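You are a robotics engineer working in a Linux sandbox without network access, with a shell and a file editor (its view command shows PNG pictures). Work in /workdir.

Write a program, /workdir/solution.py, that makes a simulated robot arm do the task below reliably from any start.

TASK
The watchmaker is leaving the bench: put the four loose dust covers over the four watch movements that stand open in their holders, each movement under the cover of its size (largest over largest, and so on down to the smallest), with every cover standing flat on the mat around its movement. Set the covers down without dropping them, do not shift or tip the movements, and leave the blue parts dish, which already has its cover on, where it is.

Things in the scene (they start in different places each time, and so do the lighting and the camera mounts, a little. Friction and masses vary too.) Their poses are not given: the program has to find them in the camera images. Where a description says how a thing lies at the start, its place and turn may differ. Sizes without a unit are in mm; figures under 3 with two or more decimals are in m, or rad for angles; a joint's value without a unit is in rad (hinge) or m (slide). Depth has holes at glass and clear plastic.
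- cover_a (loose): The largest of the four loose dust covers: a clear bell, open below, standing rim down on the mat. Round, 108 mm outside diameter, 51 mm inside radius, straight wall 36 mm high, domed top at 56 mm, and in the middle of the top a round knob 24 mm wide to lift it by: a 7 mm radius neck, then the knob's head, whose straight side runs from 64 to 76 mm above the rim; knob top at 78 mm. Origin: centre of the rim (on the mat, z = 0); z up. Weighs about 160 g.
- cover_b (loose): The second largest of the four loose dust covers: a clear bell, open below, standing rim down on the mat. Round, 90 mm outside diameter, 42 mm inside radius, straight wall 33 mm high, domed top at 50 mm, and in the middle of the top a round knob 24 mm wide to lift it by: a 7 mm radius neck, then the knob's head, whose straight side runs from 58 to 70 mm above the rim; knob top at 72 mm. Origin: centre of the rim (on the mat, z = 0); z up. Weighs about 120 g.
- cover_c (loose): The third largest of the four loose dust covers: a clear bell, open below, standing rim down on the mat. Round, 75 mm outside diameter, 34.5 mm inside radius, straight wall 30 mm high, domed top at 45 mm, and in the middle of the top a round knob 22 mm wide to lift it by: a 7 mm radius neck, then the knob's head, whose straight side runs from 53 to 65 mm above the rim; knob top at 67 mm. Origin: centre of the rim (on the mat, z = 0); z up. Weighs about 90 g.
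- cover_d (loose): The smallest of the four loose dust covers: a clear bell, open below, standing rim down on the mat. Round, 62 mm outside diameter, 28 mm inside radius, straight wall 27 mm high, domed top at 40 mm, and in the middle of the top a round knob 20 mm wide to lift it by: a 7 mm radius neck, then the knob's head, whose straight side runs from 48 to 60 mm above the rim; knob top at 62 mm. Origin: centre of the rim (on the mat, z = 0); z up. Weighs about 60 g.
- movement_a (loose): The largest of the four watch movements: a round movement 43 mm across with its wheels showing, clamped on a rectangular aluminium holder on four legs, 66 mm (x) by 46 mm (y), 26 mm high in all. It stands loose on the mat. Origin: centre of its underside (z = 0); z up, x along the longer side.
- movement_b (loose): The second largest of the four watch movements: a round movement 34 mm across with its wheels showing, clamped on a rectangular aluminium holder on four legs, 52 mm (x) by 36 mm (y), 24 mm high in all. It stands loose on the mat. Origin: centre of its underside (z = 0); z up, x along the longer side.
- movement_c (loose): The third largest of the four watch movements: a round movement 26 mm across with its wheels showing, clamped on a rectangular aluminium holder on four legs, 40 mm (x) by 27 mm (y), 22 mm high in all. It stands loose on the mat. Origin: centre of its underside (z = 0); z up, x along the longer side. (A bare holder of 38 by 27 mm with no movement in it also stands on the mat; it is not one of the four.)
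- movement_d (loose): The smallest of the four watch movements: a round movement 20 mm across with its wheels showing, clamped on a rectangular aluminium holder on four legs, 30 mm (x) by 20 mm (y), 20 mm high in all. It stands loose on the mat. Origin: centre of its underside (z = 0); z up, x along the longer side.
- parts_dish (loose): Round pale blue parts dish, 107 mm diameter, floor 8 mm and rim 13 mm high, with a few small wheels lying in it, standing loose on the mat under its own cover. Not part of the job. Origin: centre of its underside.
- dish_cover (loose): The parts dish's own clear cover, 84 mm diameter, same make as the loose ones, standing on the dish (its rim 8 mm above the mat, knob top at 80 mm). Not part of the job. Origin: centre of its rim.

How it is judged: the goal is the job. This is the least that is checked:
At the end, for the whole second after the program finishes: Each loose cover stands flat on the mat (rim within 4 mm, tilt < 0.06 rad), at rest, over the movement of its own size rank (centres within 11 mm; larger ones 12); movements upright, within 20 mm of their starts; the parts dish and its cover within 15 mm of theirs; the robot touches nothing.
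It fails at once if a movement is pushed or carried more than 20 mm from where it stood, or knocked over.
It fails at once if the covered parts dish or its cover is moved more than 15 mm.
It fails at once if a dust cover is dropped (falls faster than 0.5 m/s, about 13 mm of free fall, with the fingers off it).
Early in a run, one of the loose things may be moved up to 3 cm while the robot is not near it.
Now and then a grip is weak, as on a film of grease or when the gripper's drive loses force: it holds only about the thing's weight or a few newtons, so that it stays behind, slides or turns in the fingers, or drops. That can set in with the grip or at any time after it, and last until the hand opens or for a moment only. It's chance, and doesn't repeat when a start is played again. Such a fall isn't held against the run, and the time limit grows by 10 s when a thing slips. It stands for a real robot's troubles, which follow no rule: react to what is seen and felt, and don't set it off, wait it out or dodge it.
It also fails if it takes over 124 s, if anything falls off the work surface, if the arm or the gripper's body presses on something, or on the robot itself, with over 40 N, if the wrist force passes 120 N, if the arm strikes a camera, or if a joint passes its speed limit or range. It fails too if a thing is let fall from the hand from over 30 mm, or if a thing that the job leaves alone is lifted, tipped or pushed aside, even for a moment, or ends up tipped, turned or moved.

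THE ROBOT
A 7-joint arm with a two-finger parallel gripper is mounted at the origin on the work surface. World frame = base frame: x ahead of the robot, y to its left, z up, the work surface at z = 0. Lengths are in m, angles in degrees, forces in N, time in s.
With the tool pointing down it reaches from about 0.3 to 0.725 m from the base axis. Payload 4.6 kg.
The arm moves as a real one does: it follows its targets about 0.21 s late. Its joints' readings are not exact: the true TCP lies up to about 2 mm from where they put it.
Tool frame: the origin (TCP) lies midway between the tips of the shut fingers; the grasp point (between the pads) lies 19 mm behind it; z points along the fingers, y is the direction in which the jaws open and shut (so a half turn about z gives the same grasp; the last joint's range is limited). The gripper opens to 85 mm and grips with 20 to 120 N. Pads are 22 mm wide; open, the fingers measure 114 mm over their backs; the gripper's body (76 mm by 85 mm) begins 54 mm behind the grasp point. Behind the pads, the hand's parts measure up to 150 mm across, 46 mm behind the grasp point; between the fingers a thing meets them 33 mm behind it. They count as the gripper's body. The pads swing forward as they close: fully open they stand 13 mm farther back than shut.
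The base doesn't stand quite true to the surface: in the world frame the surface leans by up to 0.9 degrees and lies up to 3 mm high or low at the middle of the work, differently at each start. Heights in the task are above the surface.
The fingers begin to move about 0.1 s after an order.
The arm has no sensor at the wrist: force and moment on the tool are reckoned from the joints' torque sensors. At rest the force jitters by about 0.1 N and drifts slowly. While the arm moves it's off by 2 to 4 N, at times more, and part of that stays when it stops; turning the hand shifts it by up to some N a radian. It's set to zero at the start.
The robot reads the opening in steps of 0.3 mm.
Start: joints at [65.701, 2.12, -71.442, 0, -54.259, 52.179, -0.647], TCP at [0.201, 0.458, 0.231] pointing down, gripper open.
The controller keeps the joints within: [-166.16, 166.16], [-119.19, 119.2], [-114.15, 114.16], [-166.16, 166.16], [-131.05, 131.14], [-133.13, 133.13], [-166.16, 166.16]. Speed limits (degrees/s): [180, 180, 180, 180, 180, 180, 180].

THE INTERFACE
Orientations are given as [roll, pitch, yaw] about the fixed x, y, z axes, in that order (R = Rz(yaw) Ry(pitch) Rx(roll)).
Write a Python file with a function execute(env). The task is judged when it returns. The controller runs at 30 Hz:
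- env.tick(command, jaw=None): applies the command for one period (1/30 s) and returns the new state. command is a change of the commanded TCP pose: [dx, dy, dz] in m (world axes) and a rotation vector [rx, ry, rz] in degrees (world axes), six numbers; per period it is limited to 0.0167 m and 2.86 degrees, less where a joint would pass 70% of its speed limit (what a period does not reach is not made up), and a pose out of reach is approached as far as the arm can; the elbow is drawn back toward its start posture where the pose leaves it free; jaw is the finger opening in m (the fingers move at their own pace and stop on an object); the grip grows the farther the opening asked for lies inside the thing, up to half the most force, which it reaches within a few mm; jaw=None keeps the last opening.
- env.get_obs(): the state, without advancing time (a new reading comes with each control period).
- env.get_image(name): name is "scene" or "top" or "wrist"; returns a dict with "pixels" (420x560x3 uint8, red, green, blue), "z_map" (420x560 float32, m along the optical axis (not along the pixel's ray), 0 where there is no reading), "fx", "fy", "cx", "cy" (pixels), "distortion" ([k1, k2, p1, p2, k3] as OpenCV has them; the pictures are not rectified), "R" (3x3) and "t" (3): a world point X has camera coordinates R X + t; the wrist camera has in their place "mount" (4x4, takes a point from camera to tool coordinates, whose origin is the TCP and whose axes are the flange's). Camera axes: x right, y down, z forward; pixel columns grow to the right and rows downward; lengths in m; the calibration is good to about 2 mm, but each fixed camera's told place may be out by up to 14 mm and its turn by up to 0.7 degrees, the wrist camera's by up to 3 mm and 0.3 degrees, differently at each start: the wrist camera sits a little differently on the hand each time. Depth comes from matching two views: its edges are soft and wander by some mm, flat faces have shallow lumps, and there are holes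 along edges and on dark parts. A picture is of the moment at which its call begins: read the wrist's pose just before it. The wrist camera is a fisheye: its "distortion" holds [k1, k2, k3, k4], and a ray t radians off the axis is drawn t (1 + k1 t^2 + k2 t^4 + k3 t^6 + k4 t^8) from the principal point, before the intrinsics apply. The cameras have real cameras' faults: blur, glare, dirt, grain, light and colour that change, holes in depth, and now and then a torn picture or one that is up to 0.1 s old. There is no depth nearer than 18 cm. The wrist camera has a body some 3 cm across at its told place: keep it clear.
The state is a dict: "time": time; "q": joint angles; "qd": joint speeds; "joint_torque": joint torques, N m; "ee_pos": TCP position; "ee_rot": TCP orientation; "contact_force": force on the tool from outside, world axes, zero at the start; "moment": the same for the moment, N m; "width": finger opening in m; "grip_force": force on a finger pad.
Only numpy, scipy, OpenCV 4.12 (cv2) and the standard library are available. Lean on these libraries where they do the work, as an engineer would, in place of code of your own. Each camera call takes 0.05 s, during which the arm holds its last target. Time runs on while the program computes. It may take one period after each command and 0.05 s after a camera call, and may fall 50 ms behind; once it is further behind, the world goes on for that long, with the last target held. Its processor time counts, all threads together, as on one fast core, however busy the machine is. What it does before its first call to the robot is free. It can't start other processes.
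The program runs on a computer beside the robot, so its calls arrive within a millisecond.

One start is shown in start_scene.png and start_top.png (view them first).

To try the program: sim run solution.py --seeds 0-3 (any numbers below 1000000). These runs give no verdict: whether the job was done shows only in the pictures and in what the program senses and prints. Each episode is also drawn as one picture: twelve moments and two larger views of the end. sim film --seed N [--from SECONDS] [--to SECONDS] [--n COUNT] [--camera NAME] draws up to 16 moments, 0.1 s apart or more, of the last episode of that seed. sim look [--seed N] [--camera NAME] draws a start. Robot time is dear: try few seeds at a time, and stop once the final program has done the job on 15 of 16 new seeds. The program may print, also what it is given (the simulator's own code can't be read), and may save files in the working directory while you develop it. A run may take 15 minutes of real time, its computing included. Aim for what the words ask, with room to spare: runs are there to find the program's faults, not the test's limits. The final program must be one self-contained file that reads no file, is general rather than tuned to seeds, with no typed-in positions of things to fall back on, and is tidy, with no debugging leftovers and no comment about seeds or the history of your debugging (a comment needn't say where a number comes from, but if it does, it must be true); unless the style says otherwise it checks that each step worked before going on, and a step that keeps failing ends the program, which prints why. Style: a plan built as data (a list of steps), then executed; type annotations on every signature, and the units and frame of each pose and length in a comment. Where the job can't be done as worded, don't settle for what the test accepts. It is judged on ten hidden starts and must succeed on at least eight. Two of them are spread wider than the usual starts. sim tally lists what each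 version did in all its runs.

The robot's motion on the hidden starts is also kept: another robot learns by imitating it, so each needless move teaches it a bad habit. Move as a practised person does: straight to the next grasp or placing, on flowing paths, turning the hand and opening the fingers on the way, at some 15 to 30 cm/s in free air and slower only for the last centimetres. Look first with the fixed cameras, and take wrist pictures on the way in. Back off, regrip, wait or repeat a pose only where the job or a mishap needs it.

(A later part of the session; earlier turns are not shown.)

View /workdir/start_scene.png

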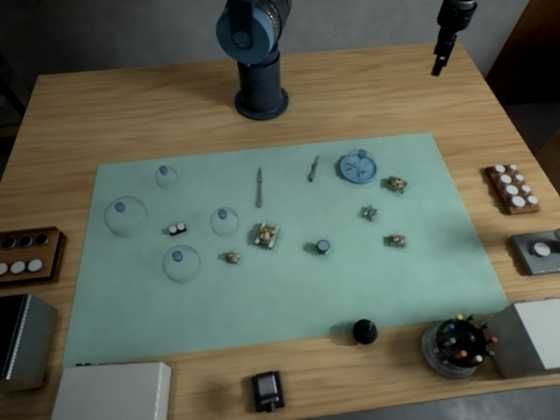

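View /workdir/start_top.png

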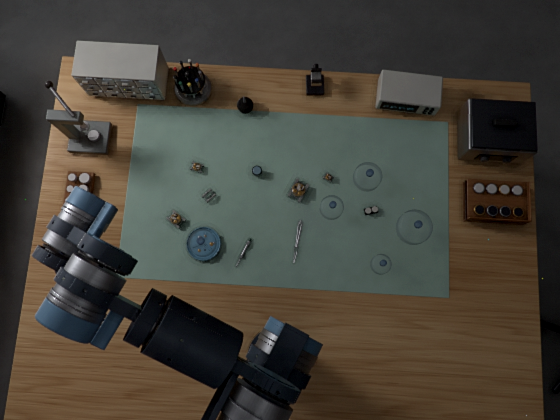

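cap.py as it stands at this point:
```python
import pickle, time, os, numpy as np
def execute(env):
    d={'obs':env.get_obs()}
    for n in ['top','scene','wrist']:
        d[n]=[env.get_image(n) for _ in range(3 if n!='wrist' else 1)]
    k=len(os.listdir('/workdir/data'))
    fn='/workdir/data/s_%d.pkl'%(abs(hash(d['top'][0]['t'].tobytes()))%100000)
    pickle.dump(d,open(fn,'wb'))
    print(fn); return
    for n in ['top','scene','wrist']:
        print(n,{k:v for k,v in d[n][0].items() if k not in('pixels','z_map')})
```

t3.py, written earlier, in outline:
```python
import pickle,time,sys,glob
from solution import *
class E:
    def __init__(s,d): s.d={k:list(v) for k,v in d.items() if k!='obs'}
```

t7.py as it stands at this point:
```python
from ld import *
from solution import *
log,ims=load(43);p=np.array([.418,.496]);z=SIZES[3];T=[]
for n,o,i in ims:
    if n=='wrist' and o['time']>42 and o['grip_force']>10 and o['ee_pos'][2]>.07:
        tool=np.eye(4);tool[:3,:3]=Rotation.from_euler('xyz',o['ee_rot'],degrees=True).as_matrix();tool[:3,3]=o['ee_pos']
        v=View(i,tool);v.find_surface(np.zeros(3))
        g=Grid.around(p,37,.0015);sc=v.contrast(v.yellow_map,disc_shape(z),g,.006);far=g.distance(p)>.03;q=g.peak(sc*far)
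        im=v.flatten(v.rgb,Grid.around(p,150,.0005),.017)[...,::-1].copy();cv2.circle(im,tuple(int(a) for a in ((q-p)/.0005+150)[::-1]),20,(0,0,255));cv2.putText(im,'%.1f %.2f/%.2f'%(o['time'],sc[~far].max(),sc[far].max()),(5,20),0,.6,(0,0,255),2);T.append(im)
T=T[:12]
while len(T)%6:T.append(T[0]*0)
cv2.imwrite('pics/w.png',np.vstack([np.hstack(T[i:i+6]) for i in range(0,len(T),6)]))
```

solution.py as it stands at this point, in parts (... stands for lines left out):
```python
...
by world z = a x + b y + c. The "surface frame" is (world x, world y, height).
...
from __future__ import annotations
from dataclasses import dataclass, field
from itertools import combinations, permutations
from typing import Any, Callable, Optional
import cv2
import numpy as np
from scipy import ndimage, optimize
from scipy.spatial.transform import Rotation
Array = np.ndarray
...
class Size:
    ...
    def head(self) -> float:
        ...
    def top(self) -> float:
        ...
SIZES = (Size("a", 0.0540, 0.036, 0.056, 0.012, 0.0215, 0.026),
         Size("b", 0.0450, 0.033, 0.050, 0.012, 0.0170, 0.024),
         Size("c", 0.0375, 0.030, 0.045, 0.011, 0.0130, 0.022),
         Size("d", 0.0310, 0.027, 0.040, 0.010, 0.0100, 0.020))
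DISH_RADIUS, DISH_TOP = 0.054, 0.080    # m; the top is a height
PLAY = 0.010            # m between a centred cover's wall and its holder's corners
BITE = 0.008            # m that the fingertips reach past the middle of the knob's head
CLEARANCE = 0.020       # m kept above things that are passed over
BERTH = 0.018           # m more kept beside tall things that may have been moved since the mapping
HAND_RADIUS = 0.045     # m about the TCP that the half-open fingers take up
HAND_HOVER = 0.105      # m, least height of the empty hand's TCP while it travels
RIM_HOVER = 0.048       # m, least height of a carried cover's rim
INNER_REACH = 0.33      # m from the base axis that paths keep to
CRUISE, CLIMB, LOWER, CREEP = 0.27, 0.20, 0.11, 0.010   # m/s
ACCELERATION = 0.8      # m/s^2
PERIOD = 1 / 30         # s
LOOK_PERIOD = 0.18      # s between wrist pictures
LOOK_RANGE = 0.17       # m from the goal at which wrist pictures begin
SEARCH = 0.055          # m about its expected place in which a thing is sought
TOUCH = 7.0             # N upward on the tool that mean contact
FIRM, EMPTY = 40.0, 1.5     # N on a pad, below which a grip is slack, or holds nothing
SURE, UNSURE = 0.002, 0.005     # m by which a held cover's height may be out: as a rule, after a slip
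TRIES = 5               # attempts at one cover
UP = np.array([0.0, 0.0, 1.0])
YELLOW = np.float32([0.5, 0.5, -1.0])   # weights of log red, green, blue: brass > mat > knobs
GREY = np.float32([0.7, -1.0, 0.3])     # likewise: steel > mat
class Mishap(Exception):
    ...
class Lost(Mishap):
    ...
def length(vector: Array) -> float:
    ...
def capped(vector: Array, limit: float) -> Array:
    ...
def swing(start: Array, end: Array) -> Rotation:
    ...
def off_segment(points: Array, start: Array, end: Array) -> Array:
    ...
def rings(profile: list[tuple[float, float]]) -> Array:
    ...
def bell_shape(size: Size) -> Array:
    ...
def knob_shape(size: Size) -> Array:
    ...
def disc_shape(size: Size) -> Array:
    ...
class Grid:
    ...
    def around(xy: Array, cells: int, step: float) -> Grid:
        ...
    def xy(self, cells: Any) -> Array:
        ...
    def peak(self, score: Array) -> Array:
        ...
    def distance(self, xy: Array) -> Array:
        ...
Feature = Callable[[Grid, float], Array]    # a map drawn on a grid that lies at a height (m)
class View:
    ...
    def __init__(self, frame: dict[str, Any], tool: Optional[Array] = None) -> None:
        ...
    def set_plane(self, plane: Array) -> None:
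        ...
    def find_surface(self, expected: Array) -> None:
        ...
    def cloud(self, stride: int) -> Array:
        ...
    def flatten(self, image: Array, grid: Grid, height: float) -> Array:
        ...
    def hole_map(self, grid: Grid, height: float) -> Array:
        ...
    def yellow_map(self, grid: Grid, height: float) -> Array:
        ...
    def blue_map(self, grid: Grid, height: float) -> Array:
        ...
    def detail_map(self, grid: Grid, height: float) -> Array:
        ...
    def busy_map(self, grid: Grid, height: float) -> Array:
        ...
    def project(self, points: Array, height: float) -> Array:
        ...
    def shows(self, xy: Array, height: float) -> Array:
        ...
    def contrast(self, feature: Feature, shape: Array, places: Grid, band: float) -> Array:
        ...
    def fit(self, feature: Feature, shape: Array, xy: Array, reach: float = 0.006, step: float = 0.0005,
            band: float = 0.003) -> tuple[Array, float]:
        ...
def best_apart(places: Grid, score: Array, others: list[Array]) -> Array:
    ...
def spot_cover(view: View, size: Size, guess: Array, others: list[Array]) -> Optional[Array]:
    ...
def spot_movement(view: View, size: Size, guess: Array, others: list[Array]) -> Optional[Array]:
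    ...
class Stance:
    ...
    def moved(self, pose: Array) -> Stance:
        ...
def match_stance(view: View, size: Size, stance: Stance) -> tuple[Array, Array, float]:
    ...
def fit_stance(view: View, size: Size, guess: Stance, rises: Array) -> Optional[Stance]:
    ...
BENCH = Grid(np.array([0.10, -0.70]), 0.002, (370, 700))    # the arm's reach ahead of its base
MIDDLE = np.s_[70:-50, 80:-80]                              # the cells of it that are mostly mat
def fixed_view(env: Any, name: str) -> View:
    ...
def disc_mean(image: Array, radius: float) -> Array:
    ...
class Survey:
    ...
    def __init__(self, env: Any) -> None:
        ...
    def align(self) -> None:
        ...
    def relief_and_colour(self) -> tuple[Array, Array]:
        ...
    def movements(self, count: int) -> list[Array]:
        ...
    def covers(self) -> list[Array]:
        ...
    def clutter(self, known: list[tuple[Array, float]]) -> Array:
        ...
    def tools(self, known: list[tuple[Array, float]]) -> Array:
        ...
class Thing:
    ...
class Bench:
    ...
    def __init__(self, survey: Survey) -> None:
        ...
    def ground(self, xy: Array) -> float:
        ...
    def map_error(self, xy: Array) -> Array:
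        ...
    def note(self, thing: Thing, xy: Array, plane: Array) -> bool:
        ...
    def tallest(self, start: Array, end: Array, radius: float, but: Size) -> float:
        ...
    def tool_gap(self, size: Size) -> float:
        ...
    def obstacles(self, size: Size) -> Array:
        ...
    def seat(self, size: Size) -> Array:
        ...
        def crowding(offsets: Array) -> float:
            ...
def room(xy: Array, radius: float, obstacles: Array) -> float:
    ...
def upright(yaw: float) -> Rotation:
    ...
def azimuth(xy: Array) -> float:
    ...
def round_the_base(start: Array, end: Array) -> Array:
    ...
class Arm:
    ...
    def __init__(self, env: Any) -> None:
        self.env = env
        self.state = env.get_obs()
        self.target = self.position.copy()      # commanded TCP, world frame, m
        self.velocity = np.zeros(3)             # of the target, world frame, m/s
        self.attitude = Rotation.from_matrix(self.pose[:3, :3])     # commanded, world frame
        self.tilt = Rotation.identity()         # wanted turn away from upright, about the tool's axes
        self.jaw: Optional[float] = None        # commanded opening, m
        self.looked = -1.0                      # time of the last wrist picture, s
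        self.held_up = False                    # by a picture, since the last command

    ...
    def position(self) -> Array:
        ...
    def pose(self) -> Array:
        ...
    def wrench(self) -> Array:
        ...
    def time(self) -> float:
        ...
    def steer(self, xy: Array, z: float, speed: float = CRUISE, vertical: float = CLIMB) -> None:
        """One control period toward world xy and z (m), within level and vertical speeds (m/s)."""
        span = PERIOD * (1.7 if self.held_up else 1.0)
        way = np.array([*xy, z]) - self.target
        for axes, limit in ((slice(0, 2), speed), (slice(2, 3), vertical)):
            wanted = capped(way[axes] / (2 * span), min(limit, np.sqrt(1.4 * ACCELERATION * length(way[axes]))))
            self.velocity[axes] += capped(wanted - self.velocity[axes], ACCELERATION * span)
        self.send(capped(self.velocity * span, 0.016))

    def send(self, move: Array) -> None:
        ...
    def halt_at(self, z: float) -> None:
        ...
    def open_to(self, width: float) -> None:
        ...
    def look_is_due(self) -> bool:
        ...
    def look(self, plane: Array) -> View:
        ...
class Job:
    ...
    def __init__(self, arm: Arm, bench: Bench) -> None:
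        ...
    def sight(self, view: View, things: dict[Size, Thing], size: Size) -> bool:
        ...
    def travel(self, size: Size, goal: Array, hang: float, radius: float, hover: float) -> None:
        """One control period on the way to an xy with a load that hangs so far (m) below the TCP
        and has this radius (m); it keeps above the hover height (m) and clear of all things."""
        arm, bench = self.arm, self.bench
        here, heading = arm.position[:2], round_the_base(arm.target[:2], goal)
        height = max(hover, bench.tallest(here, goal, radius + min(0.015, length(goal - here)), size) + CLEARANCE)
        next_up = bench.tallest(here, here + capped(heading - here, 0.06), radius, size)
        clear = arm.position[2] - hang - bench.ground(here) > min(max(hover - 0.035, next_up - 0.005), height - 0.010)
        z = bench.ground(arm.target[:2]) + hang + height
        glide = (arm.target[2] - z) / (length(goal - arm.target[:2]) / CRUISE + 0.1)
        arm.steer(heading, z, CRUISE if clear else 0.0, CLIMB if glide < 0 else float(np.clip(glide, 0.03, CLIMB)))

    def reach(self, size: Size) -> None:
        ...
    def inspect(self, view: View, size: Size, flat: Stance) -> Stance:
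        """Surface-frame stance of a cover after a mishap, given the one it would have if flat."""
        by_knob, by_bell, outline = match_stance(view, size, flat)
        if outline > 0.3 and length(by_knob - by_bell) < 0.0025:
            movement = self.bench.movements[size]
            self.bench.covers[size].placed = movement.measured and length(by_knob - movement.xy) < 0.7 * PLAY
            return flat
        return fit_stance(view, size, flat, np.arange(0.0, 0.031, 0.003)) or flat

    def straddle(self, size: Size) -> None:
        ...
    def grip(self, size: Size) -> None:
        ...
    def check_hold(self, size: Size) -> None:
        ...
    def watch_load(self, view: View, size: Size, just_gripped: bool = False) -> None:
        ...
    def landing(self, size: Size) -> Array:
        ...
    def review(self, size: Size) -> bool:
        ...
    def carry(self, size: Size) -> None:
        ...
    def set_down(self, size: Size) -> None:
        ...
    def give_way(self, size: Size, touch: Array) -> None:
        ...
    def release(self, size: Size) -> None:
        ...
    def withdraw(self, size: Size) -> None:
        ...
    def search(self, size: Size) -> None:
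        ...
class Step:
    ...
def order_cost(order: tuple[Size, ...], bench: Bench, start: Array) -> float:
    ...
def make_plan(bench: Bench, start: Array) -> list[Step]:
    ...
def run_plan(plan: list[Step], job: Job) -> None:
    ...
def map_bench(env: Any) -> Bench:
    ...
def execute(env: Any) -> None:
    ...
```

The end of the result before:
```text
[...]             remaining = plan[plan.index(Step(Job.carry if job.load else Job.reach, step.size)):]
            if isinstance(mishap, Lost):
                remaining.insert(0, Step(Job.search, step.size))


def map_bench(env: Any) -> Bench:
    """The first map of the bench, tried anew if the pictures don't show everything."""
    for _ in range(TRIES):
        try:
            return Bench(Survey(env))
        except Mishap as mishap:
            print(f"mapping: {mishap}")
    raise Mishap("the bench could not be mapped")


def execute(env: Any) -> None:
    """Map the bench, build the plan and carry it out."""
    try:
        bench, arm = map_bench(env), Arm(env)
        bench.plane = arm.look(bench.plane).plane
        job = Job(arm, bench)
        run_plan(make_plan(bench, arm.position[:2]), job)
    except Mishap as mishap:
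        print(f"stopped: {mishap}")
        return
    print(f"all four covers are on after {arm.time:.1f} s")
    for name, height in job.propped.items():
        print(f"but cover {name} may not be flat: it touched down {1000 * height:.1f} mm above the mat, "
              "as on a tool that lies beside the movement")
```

```bash
cd /workdir; python3 - <<'E'
s=open('solution.py').read()
def rep(a,b):
    global s
    assert s.count(a)==1,a
    s=s.replace(a,b)
rep("""        self.looked = -1.0  ""","""        self.moved = self.time                  # time of the last commanded motion, s
        self.looked = -1.0  """)
rep("""        span = PERIOD * (1.7 if self.held_up else 1.0)
""","""        if length(self.velocity) > 0.005:
            self.moved = self.time
        elif self.time - self.moved > 0.6 and length(self.position - self.target) > 0.0015:
            self.target, self.moved = self.position.copy(), self.time   # a command was cut short by the reach
        span = PERIOD * (1.7 if self.held_up else 1.0)      # s; partly makes up for a picture's time
""")
rep("""        height = max(hover, bench.tallest(here, goal, radius + min(0.015, length(goal - here)), size) + CLEARANCE)
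        next_up""","""        height = max(hover, bench.tallest(here, goal, radius + min(0.015, length(goal - here)), size) + CLEARANCE)
        # Level motion sets in during the rise, once the load is about as high as what comes next.
        next_up""")
rep("""        glide = (arm""","""        # A descent is spread over the rest of the way.
        glide = (arm""")
rep('''        """Surface-frame stance of a cover after a mishap, given the one it would have if flat."""''','''        """Surface-frame stance of a cover after a mishap, given the one it would have if flat.
        One that has come to stand well around its movement counts as placed."""''')
open('solution.py','w').write(s)
E
cat > probe.py <<'E'
import numpy as np, importlib.util, sys
spec=importlib.util.spec_from_file_location('sol','/workdir/solution.py');sol=importlib.util.module_from_spec(spec);sys.modules['sol']=sol;spec.loader.exec_module(sol)
def execute(env):
    a=sol.Arm(env);d=np.array([.94,.342]);d=np.array([np.cos(-.15),np.sin(-.15)])
    for r,z,T in((.66,.23,3.6),(.75,.18,1.2),(.81,.20,1.0),(.70,.15,2.6)):
        t=a.time
        while a.time<t+T:a.steer(d*r,z)
        print(r,z,round(np.hypot(*a.position[:2]),4),a.position[2].round(4),(a.position-a.target).round(4),a.state['ee_rot'].round(1))
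E
sim run probe.py --seeds 0
```

```text
seed 0: ran (9.7 s)
  peaks (forces smoothed over 0.04 s; joint_speed as a share of its limit): {'wrist_N': 0.85, 'joint_speed': 0.68}
  printed:
    0.66 0.23 0.6599 0.2303 [-0.      0.0005  0.0003] [-180.    -0.    -8.6]
    0.75 0.18 0.7499 0.1805 [-0.0001 -0.0002  0.0005] [180.   -0.   -8.6]
    0.81 0.2 0.7786 0.1885 [-0.031   0.0048 -0.0115] [180.   -1.4  -8.6]
    0.7 0.15 0.6995 0.1498 [-0.0005 -0.0005 -0.0002] [180.   -1.4  -8.6]
seed 0 drawn, picture: /workdir/pics/film_63_0.png
1 run
```

```bash
cd /workdir; python3 - <<'E'
s=open('solution.py').read()
a="""            self.target, self.moved = self.position.copy(), self.time   # a command was cut short by the reach
"""
assert a in s
s=s.replace(a,a+"            self.attitude = Rotation.from_matrix(self.pose[:3, :3])\n")
open('solution.py','w').write(s)
E
awk 'length>120' solution.py; md5sum solution.py; sim run solution.py --seeds 200-207 | grep -v printed | tee final1.txt
```

```text
b65e9a256abb26949ad2ae9f4b1757f2  solution.py
seed 200: ran (29.82 s, 0.25 s of it while the program computed)
  peaks (forces smoothed over 0.04 s; joint_speed as a share of its limit): {'wrist_N': 22.27, 'joint_speed': 0.23}
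    7.1 s: cover b is on, 0.4 mm off centre
    15.3 s: cover d is on, 1.1 mm off centre
    21.3 s: cover c is on, 0.7 mm off centre
    28.0 s: cover a is on, 0.8 mm off centre
    all four covers are on after 28.5 s
seed 201: ran (29.65 s, 0.27 s of it while the program computed)
  peaks (forces smoothed over 0.04 s; joint_speed as a share of its limit): {'wrist_N': 24.95, 'joint_speed': 0.22}
    8.2 s: cover d is on, 1.2 mm off centre
    14.2 s: cover b is on, 0.6 mm off centre
    19.8 s: cover c is on, 0.5 mm off centre
    27.9 s: cover a is on, 0.3 mm off centre
    all four covers are on after 28.4 s
seed 202: ran (29.46 s, 0.24 s of it while the program computed)
  peaks (forces smoothed over 0.04 s; joint_speed as a share of its limit): {'wrist_N': 25.6, 'joint_speed': 0.23}
    7.4 s: cover b is on, 0.5 mm off centre
    14.2 s: cover a is on, 0.9 mm off centre
    20.5 s: cover d is on, 1.2 mm off centre
    27.7 s: cover c is on, 0.5 mm off centre
    all four covers are on after 28.2 s
seed 203: ran (32.04 s, 0.24 s of it while the program computed)
  peaks (forces smoothed over 0.04 s; joint_speed as a share of its limit): {'wrist_N': 22.33, 'joint_speed': 0.26}
    10.6 s: cover b is on, 3.3 mm off centre
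    16.5 s: cover a is on, 4.9 mm off centre
    23.2 s: cover c is on, 0.4 mm off centre
    30.3 s: cover d is on, 1.3 mm off centre
    all four covers are on after 30.7 s
seed 204: ran (30.11 s, 0.26 s of it while the program computed)
  peaks (forces smoothed over 0.04 s; joint_speed as a share of its limit): {'wrist_N': 26.34, 'joint_speed': 0.22}
    7.2 s: cover c is on, 0.2 mm off centre
    13.7 s: cover b is on, 0.4 mm off centre
    19.6 s: cover d is on, 0.6 mm off centre
    28.3 s: cover a is on, 0.3 mm off centre
    all four covers are on after 28.8 s
    but cover b may not be flat: it touched down 3.6 mm above the mat, as on a tool that lies beside the movement
seed 205: ran (28.75 s, 0.28 s of it while the program computed)
  peaks (forces smoothed over 0.04 s; joint_speed as a share of its limit): {'wrist_N': 25.14, 'joint_speed': 0.2}
    6.7 s: cover d is on, 1.0 mm off centre
    13.2 s: cover b is on, 0.8 mm off centre
    20.3 s: cover c is on, 1.3 mm off centre
    27.0 s: cover a is on, 0.5 mm off centre
    all four covers are on after 27.4 s
seed 206: ran (31.54 s, 0.31 s of it while the program computed)
  peaks (forces smoothed over 0.04 s; joint_speed as a share of its limit): {'wrist_N': 24.27, 'joint_speed': 0.23}
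    6.8 s: cover b is on, 0.5 mm off centre
    13.7 s: cover a is on, 0.5 mm off centre
    22.0 s: cover c is on, 0.9 mm off centre
    29.8 s: cover d is on, 1.5 mm off centre
    all four covers are on after 30.2 s
seed 207: ran (31.43 s, 0.28 s of it while the program computed)
  peaks (forces smoothed over 0.04 s; joint_speed as a share of its limit): {'wrist_N': 24.28, 'joint_speed': 0.29}
    9.2 s: cover b is on, 1.1 mm off centre
    16.8 s: cover c is on, 0.7 mm off centre
    23.8 s: cover d is on, 0.9 mm off centre
    29.6 s: cover a is on, 0.5 mm off centre
    all four covers are on after 30.1 s
seed 200 drawn, picture: /workdir/pics/film_71_200.png
seed 201 drawn, picture: /workdir/pics/film_71_201.png
seed 202 drawn, picture: /workdir/pics/film_71_202.png
seed 203 drawn, picture: /workdir/pics/film_71_203.png
seed 204 drawn, picture: /workdir/pics/film_71_204.png
seed 205 drawn, picture: /workdir/pics/film_71_205.png
seed 206 drawn, picture: /workdir/pics/film_71_206.png
seed 207 drawn, picture: /workdir/pics/film_71_207.png
8 run
```

```bash
cd /workdir; md5sum solution.py; python3 - <<'E'
import cv2,numpy as np
T=[]
for s in range(200,208):
    im=cv2.imread(f'pics/film_71_{s}.png')[675:]
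    t=np.hstack([im[100:400,150:450],cv2.resize(im[90:340,700:1110],(492,300))]);cv2.putText(t,str(s),(5,25),0,.8,(0,255,255),2);T.append(t)
cv2.imwrite('pics/w.png',np.vstack([np.hstack(T[i:i+2]) for i in range(0,8,2)]))
E
sim film --seed 204 --from 12.2 --to 14.0 --n 6 --camera wrist
```

View /workdir/pics/w.png

```text
b65e9a256abb26949ad2ae9f4b1757f2  solution.py
picture: /workdir/pics/part_2_204.png
```

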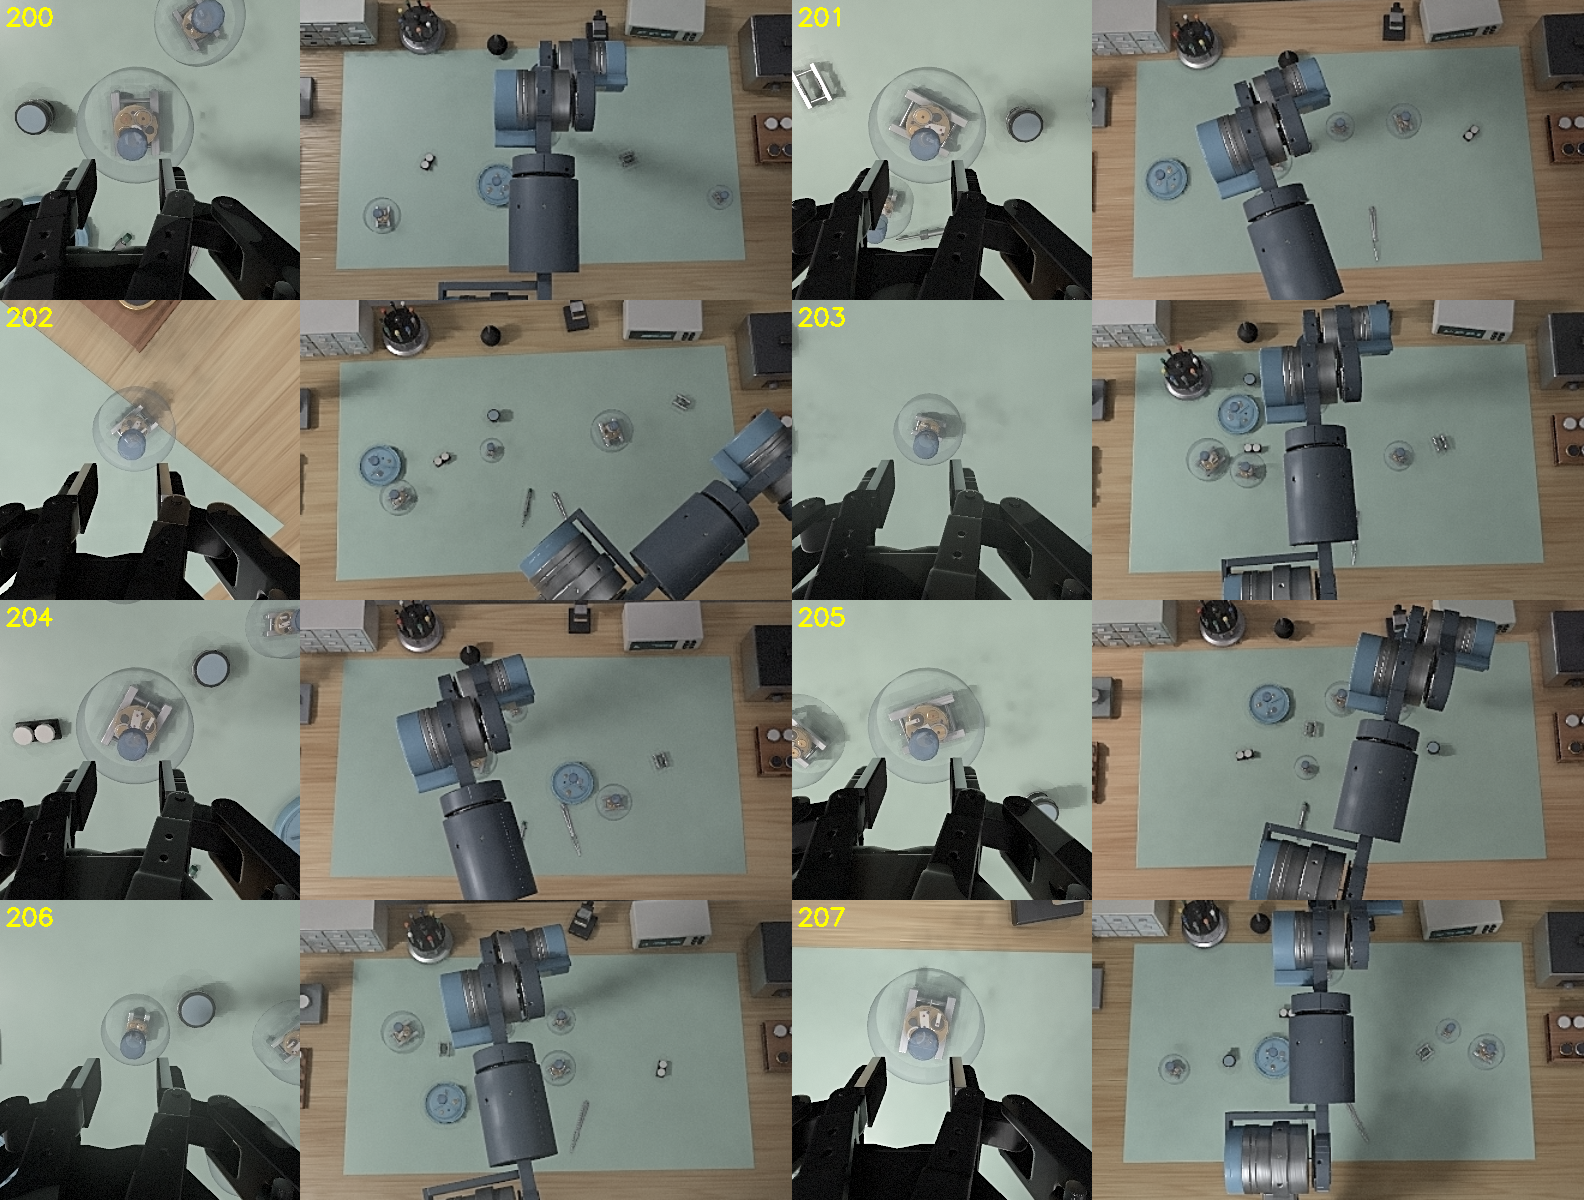

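View /workdir/pics/part_2_204.png

```bash
cd /workdir; sim run cap.py --seeds 203 > /tmp/o.txt; mv $(grep -o '/workdir/data/s_[0-9]*.pkl' /tmp/o.txt) data/s203.pkl; python3 - <<'E'
from t3 import *
d=pickle.load(open('data/s203.pkl','rb'));sv=Survey(E(d));b=Bench(sv)
P=sv.views[0].cloud(1)[sv.views[0].depth>0];P=P[(P[:,0]>.55)&(P[:,0]<.78)&(P[:,1]>.22)&(P[:,1]<.48)&(P[:,2]>.03)]
print('stand: centre',np.median(P,0).round(3),'height pct',np.percentile(P[:,2],[50,90,99,100]).round(3),'nearest r',np.hypot(P[:,0],P[:,1]).min().round(3))
C=b.clutter;C=C[np.linalg.norm(C[:,:2]-np.median(P,0)[:2],axis=1)<.09];print('mapped',len(C),C[:,2].max().round(3),np.hypot(C[:,0],C[:,1]).min().round(3))
E
```

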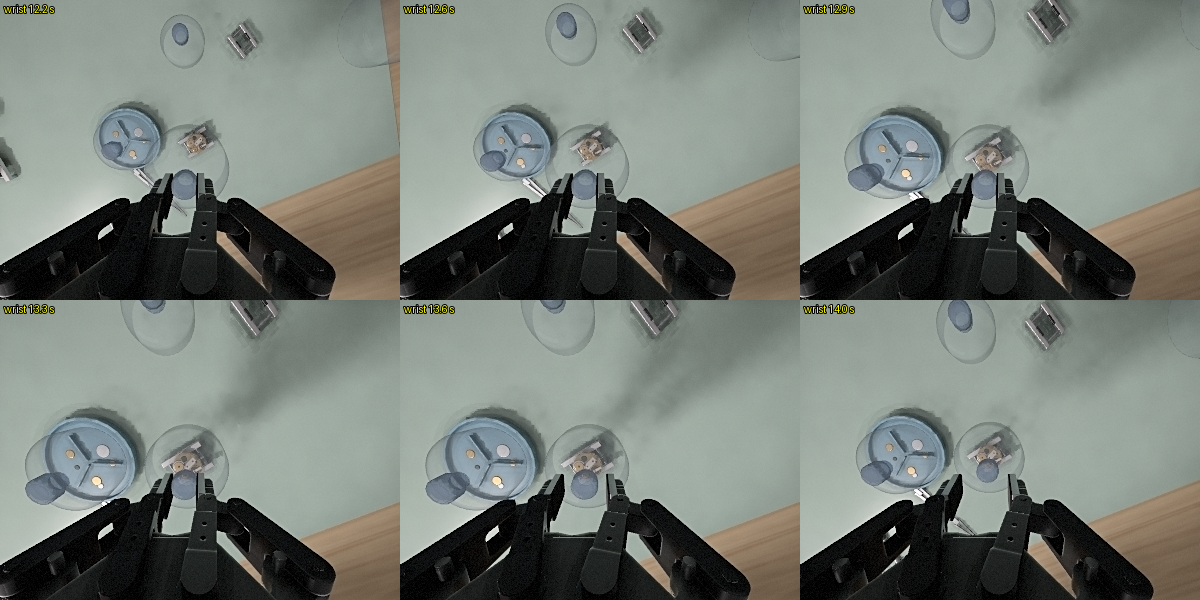

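```text
stand: centre [0.718 0.386 0.071] height pct [0.071 0.107 0.119 0.123] nearest r 0.759
mapped 1351 0.12 0.752
```

```bash
cd /workdir; sim run solution.py --seeds 208-215 | grep -v "printed" | tee final2.txt | grep -v drawn; python3 - <<'E'
import cv2,numpy as np,glob
T=[]
for s in range(208,216):
    im=cv2.imread(glob.glob(f'pics/film_*_{s}.png')[0])
    e=im[675:];t=np.hstack([e[100:400,150:450],cv2.resize(e[90:340,700:1110],(492,300))]);cv2.putText(t,str(s),(5,25),0,.8,(0,255,255),2);T.append(t)
cv2.imwrite('pics/w.png',np.vstack([np.hstack(T[i:i+2]) for i in range(0,8,2)]))
E
sim tally | tail -5; md5sum solution.py
```

View /workdir/pics/w.png

```text
seed 208: ran (29.99 s, 0.38 s of it while the program computed)
  peaks (forces smoothed over 0.04 s; joint_speed as a share of its limit): {'wrist_N': 20.27, 'joint_speed': 0.28}
    9.2 s: cover d is on, 0.4 mm off centre
    15.4 s: cover c is on, 0.3 mm off centre
    21.3 s: cover a is on, 0.3 mm off centre
    28.2 s: cover b is on, 0.5 mm off centre
    all four covers are on after 28.7 s
seed 209: ran (28.86 s, 0.34 s of it while the program computed)
  peaks (forces smoothed over 0.04 s; joint_speed as a share of its limit): {'wrist_N': 24.25, 'joint_speed': 0.25}
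    9.2 s: cover d is on, 1.1 mm off centre
    15.7 s: cover b is on, 0.8 mm off centre
    21.4 s: cover a is on, 0.7 mm off centre
    27.1 s: cover c is on, 0.8 mm off centre
    all four covers are on after 27.6 s
seed 210: ran (28.53 s, 0.37 s of it while the program computed)
  peaks (forces smoothed over 0.04 s; joint_speed as a share of its limit): {'wrist_N': 24.27, 'joint_speed': 0.24}
    8.4 s: cover a is on, 0.6 mm off centre
    14.9 s: cover d is on, 1.7 mm off centre
    20.7 s: cover c is on, 0.9 mm off centre
    26.8 s: cover b is on, 0.5 mm off centre
    all four covers are on after 27.2 s
seed 211: ran (28.33 s, 0.32 s of it while the program computed)
  peaks (forces smoothed over 0.04 s; joint_speed as a share of its limit): {'wrist_N': 23.97, 'joint_speed': 0.32}
    7.2 s: cover b is on, 0.7 mm off centre
    13.3 s: cover c is on, 0.7 mm off centre
    19.4 s: cover a is on, 0.4 mm off centre
    26.6 s: cover d is on, 0.8 mm off centre
    all four covers are on after 27.0 s
seed 212: ran (30.67 s, 0.26 s of it while the program computed)
  peaks (forces smoothed over 0.04 s; joint_speed as a share of its limit): {'wrist_N': 24.02, 'joint_speed': 0.25}
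    6.4 s: cover b is on, 0.3 mm off centre
    14.4 s: cover c is on, 0.9 mm off centre
    21.7 s: cover a is on, 0.5 mm off centre
    28.9 s: cover d is on, 1.4 mm off centre
    all four covers are on after 29.4 s
seed 213: ran (27.17 s, 0.33 s of it while the program computed)
  peaks (forces smoothed over 0.04 s; joint_speed as a share of its limit): {'wrist_N': 24.03, 'joint_speed': 0.25}
    8.8 s: cover b is on, 0.8 mm off centre
    14.2 s: cover c is on, 0.6 mm off centre
    19.6 s: cover d is on, 1.2 mm off centre
    25.4 s: cover a is on, 0.6 mm off centre
    all four covers are on after 25.9 s
seed 214: ran (30.48 s, 0.37 s of it while the program computed)
  peaks (forces smoothed over 0.04 s; joint_speed as a share of its limit): {'wrist_N': 23.41, 'joint_speed': 0.25}
    4.0 s: cover b, carry: the cover has slipped out of the fingers
    8.6 s: cover b is on, 0.6 mm off centre
    15.0 s: cover d is on, 1.1 mm off centre
    21.2 s: cover c is on, 0.3 mm off centre
    23.7 s: cover a, carry: the cover has slipped out of the fingers
    28.7 s: cover a is on, 0.3 mm off centre
    all four covers are on after 29.2 s
seed 215: ran (28.0 s, 0.35 s of it while the program computed)
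  peaks (forces smoothed over 0.04 s; joint_speed as a share of its limit): {'wrist_N': 23.45, 'joint_speed': 0.3}
    6.8 s: cover a is on, 3.5 mm off centre
    14.0 s: cover b is on, 0.3 mm off centre
    20.2 s: cover c is on, 0.5 mm off centre
    26.2 s: cover d is on, 1.4 mm off centre
    all four covers are on after 26.7 s
8 run
version 7, rec.py: 1 runs, on seeds 45; peak wrist force 26 N, highest fall 77 mm, largest shift of a thing to be left alone 6 mm
version 8, solution.py: 6 runs, on seeds 100-105; peak wrist force 26 N, highest fall 0 mm, largest shift of a thing to be left alone 0 mm
version 9, rec.py: 1 runs, on seeds 102; peak wrist force 24 N, highest fall 0 mm, largest shift of a thing to be left alone 0 mm
version 10, probe.py: 1 runs, on seeds 0; peak wrist force 1 N, highest fall 0 mm, largest shift of a thing to be left alone 0 mm
version 11, solution.py as it stands: 16 runs, on seeds 200-215; peak wrist force 26 N, highest fall 0 mm, largest shift of a thing to be left alone 0 mm
b65e9a256abb26949ad2ae9f4b1757f2  solution.py
```

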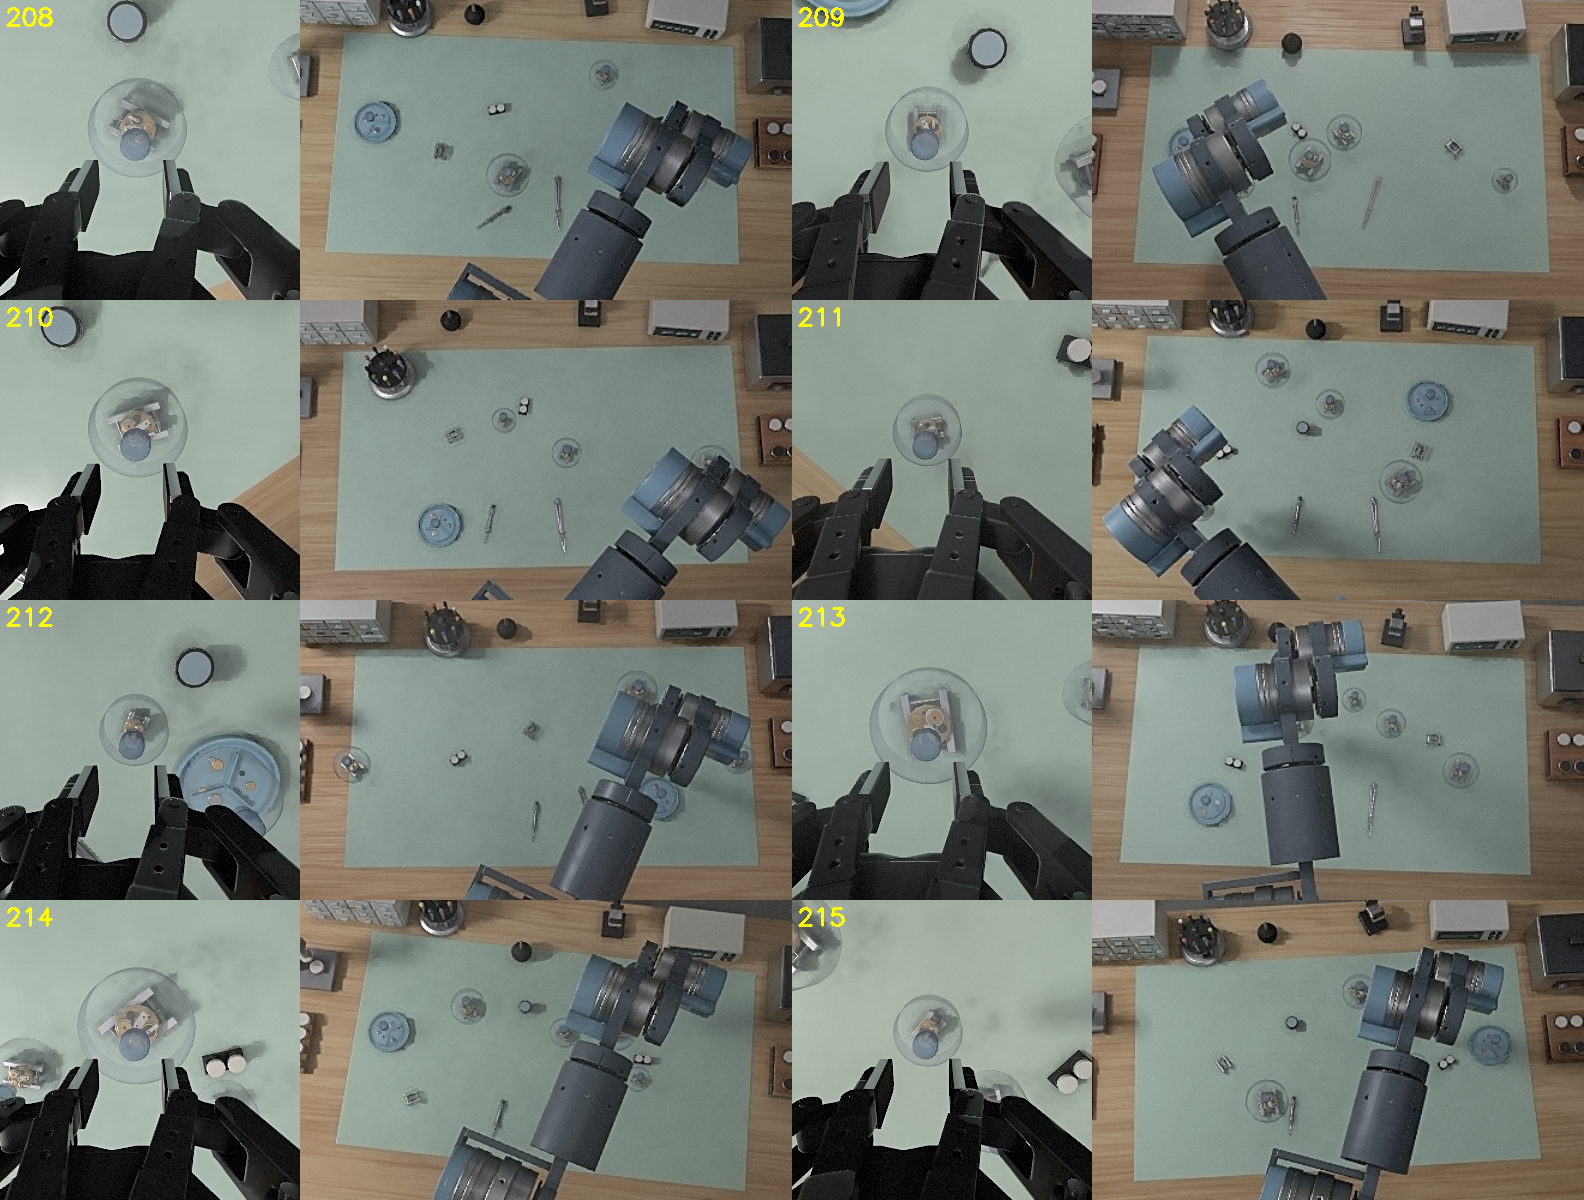

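```bash
cd /workdir; grep -n "print(\|open(\|seed\|^import\|^from" solution.py; python3 - <<'E'
import ast
t=ast.parse(open('/workdir/solution.py').read())
print('unannotated:',[f.name for f in ast.walk(t) if isinstance(f,ast.FunctionDef) and (f.returns is None or any(a.annotation is None and a.arg!='self' for a in f.args.args))])
E
md5sum solution.py
```

```text
10:from __future__ import annotations
12:from dataclasses import dataclass, field
13:from itertools import combinations, permutations
14:from typing import Any, Callable, Optional
16:import cv2
17:import numpy as np
18:from scipy import ndimage, optimize
19:from scipy.spatial.transform import Rotation
939:                    print(f"{arm.time:.1f} s: cover {size.name} is on, {1000 * miss:.1f} mm off centre")
1011:            print(f"{job.arm.time:.1f} s: cover {step.size.name}, {step.action.__name__}: {mishap}")
1026:            print(f"mapping: {mishap}")
1038:        print(f"stopped: {mishap}")
1040:    print(f"all four covers are on after {arm.time:.1f} s")
1042:        print(f"but cover {name} may not be flat: it touched down {1000 * height:.1f} mm above the mat, "
unannotated: []
b65e9a256abb26949ad2ae9f4b1757f2  solution.py
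```

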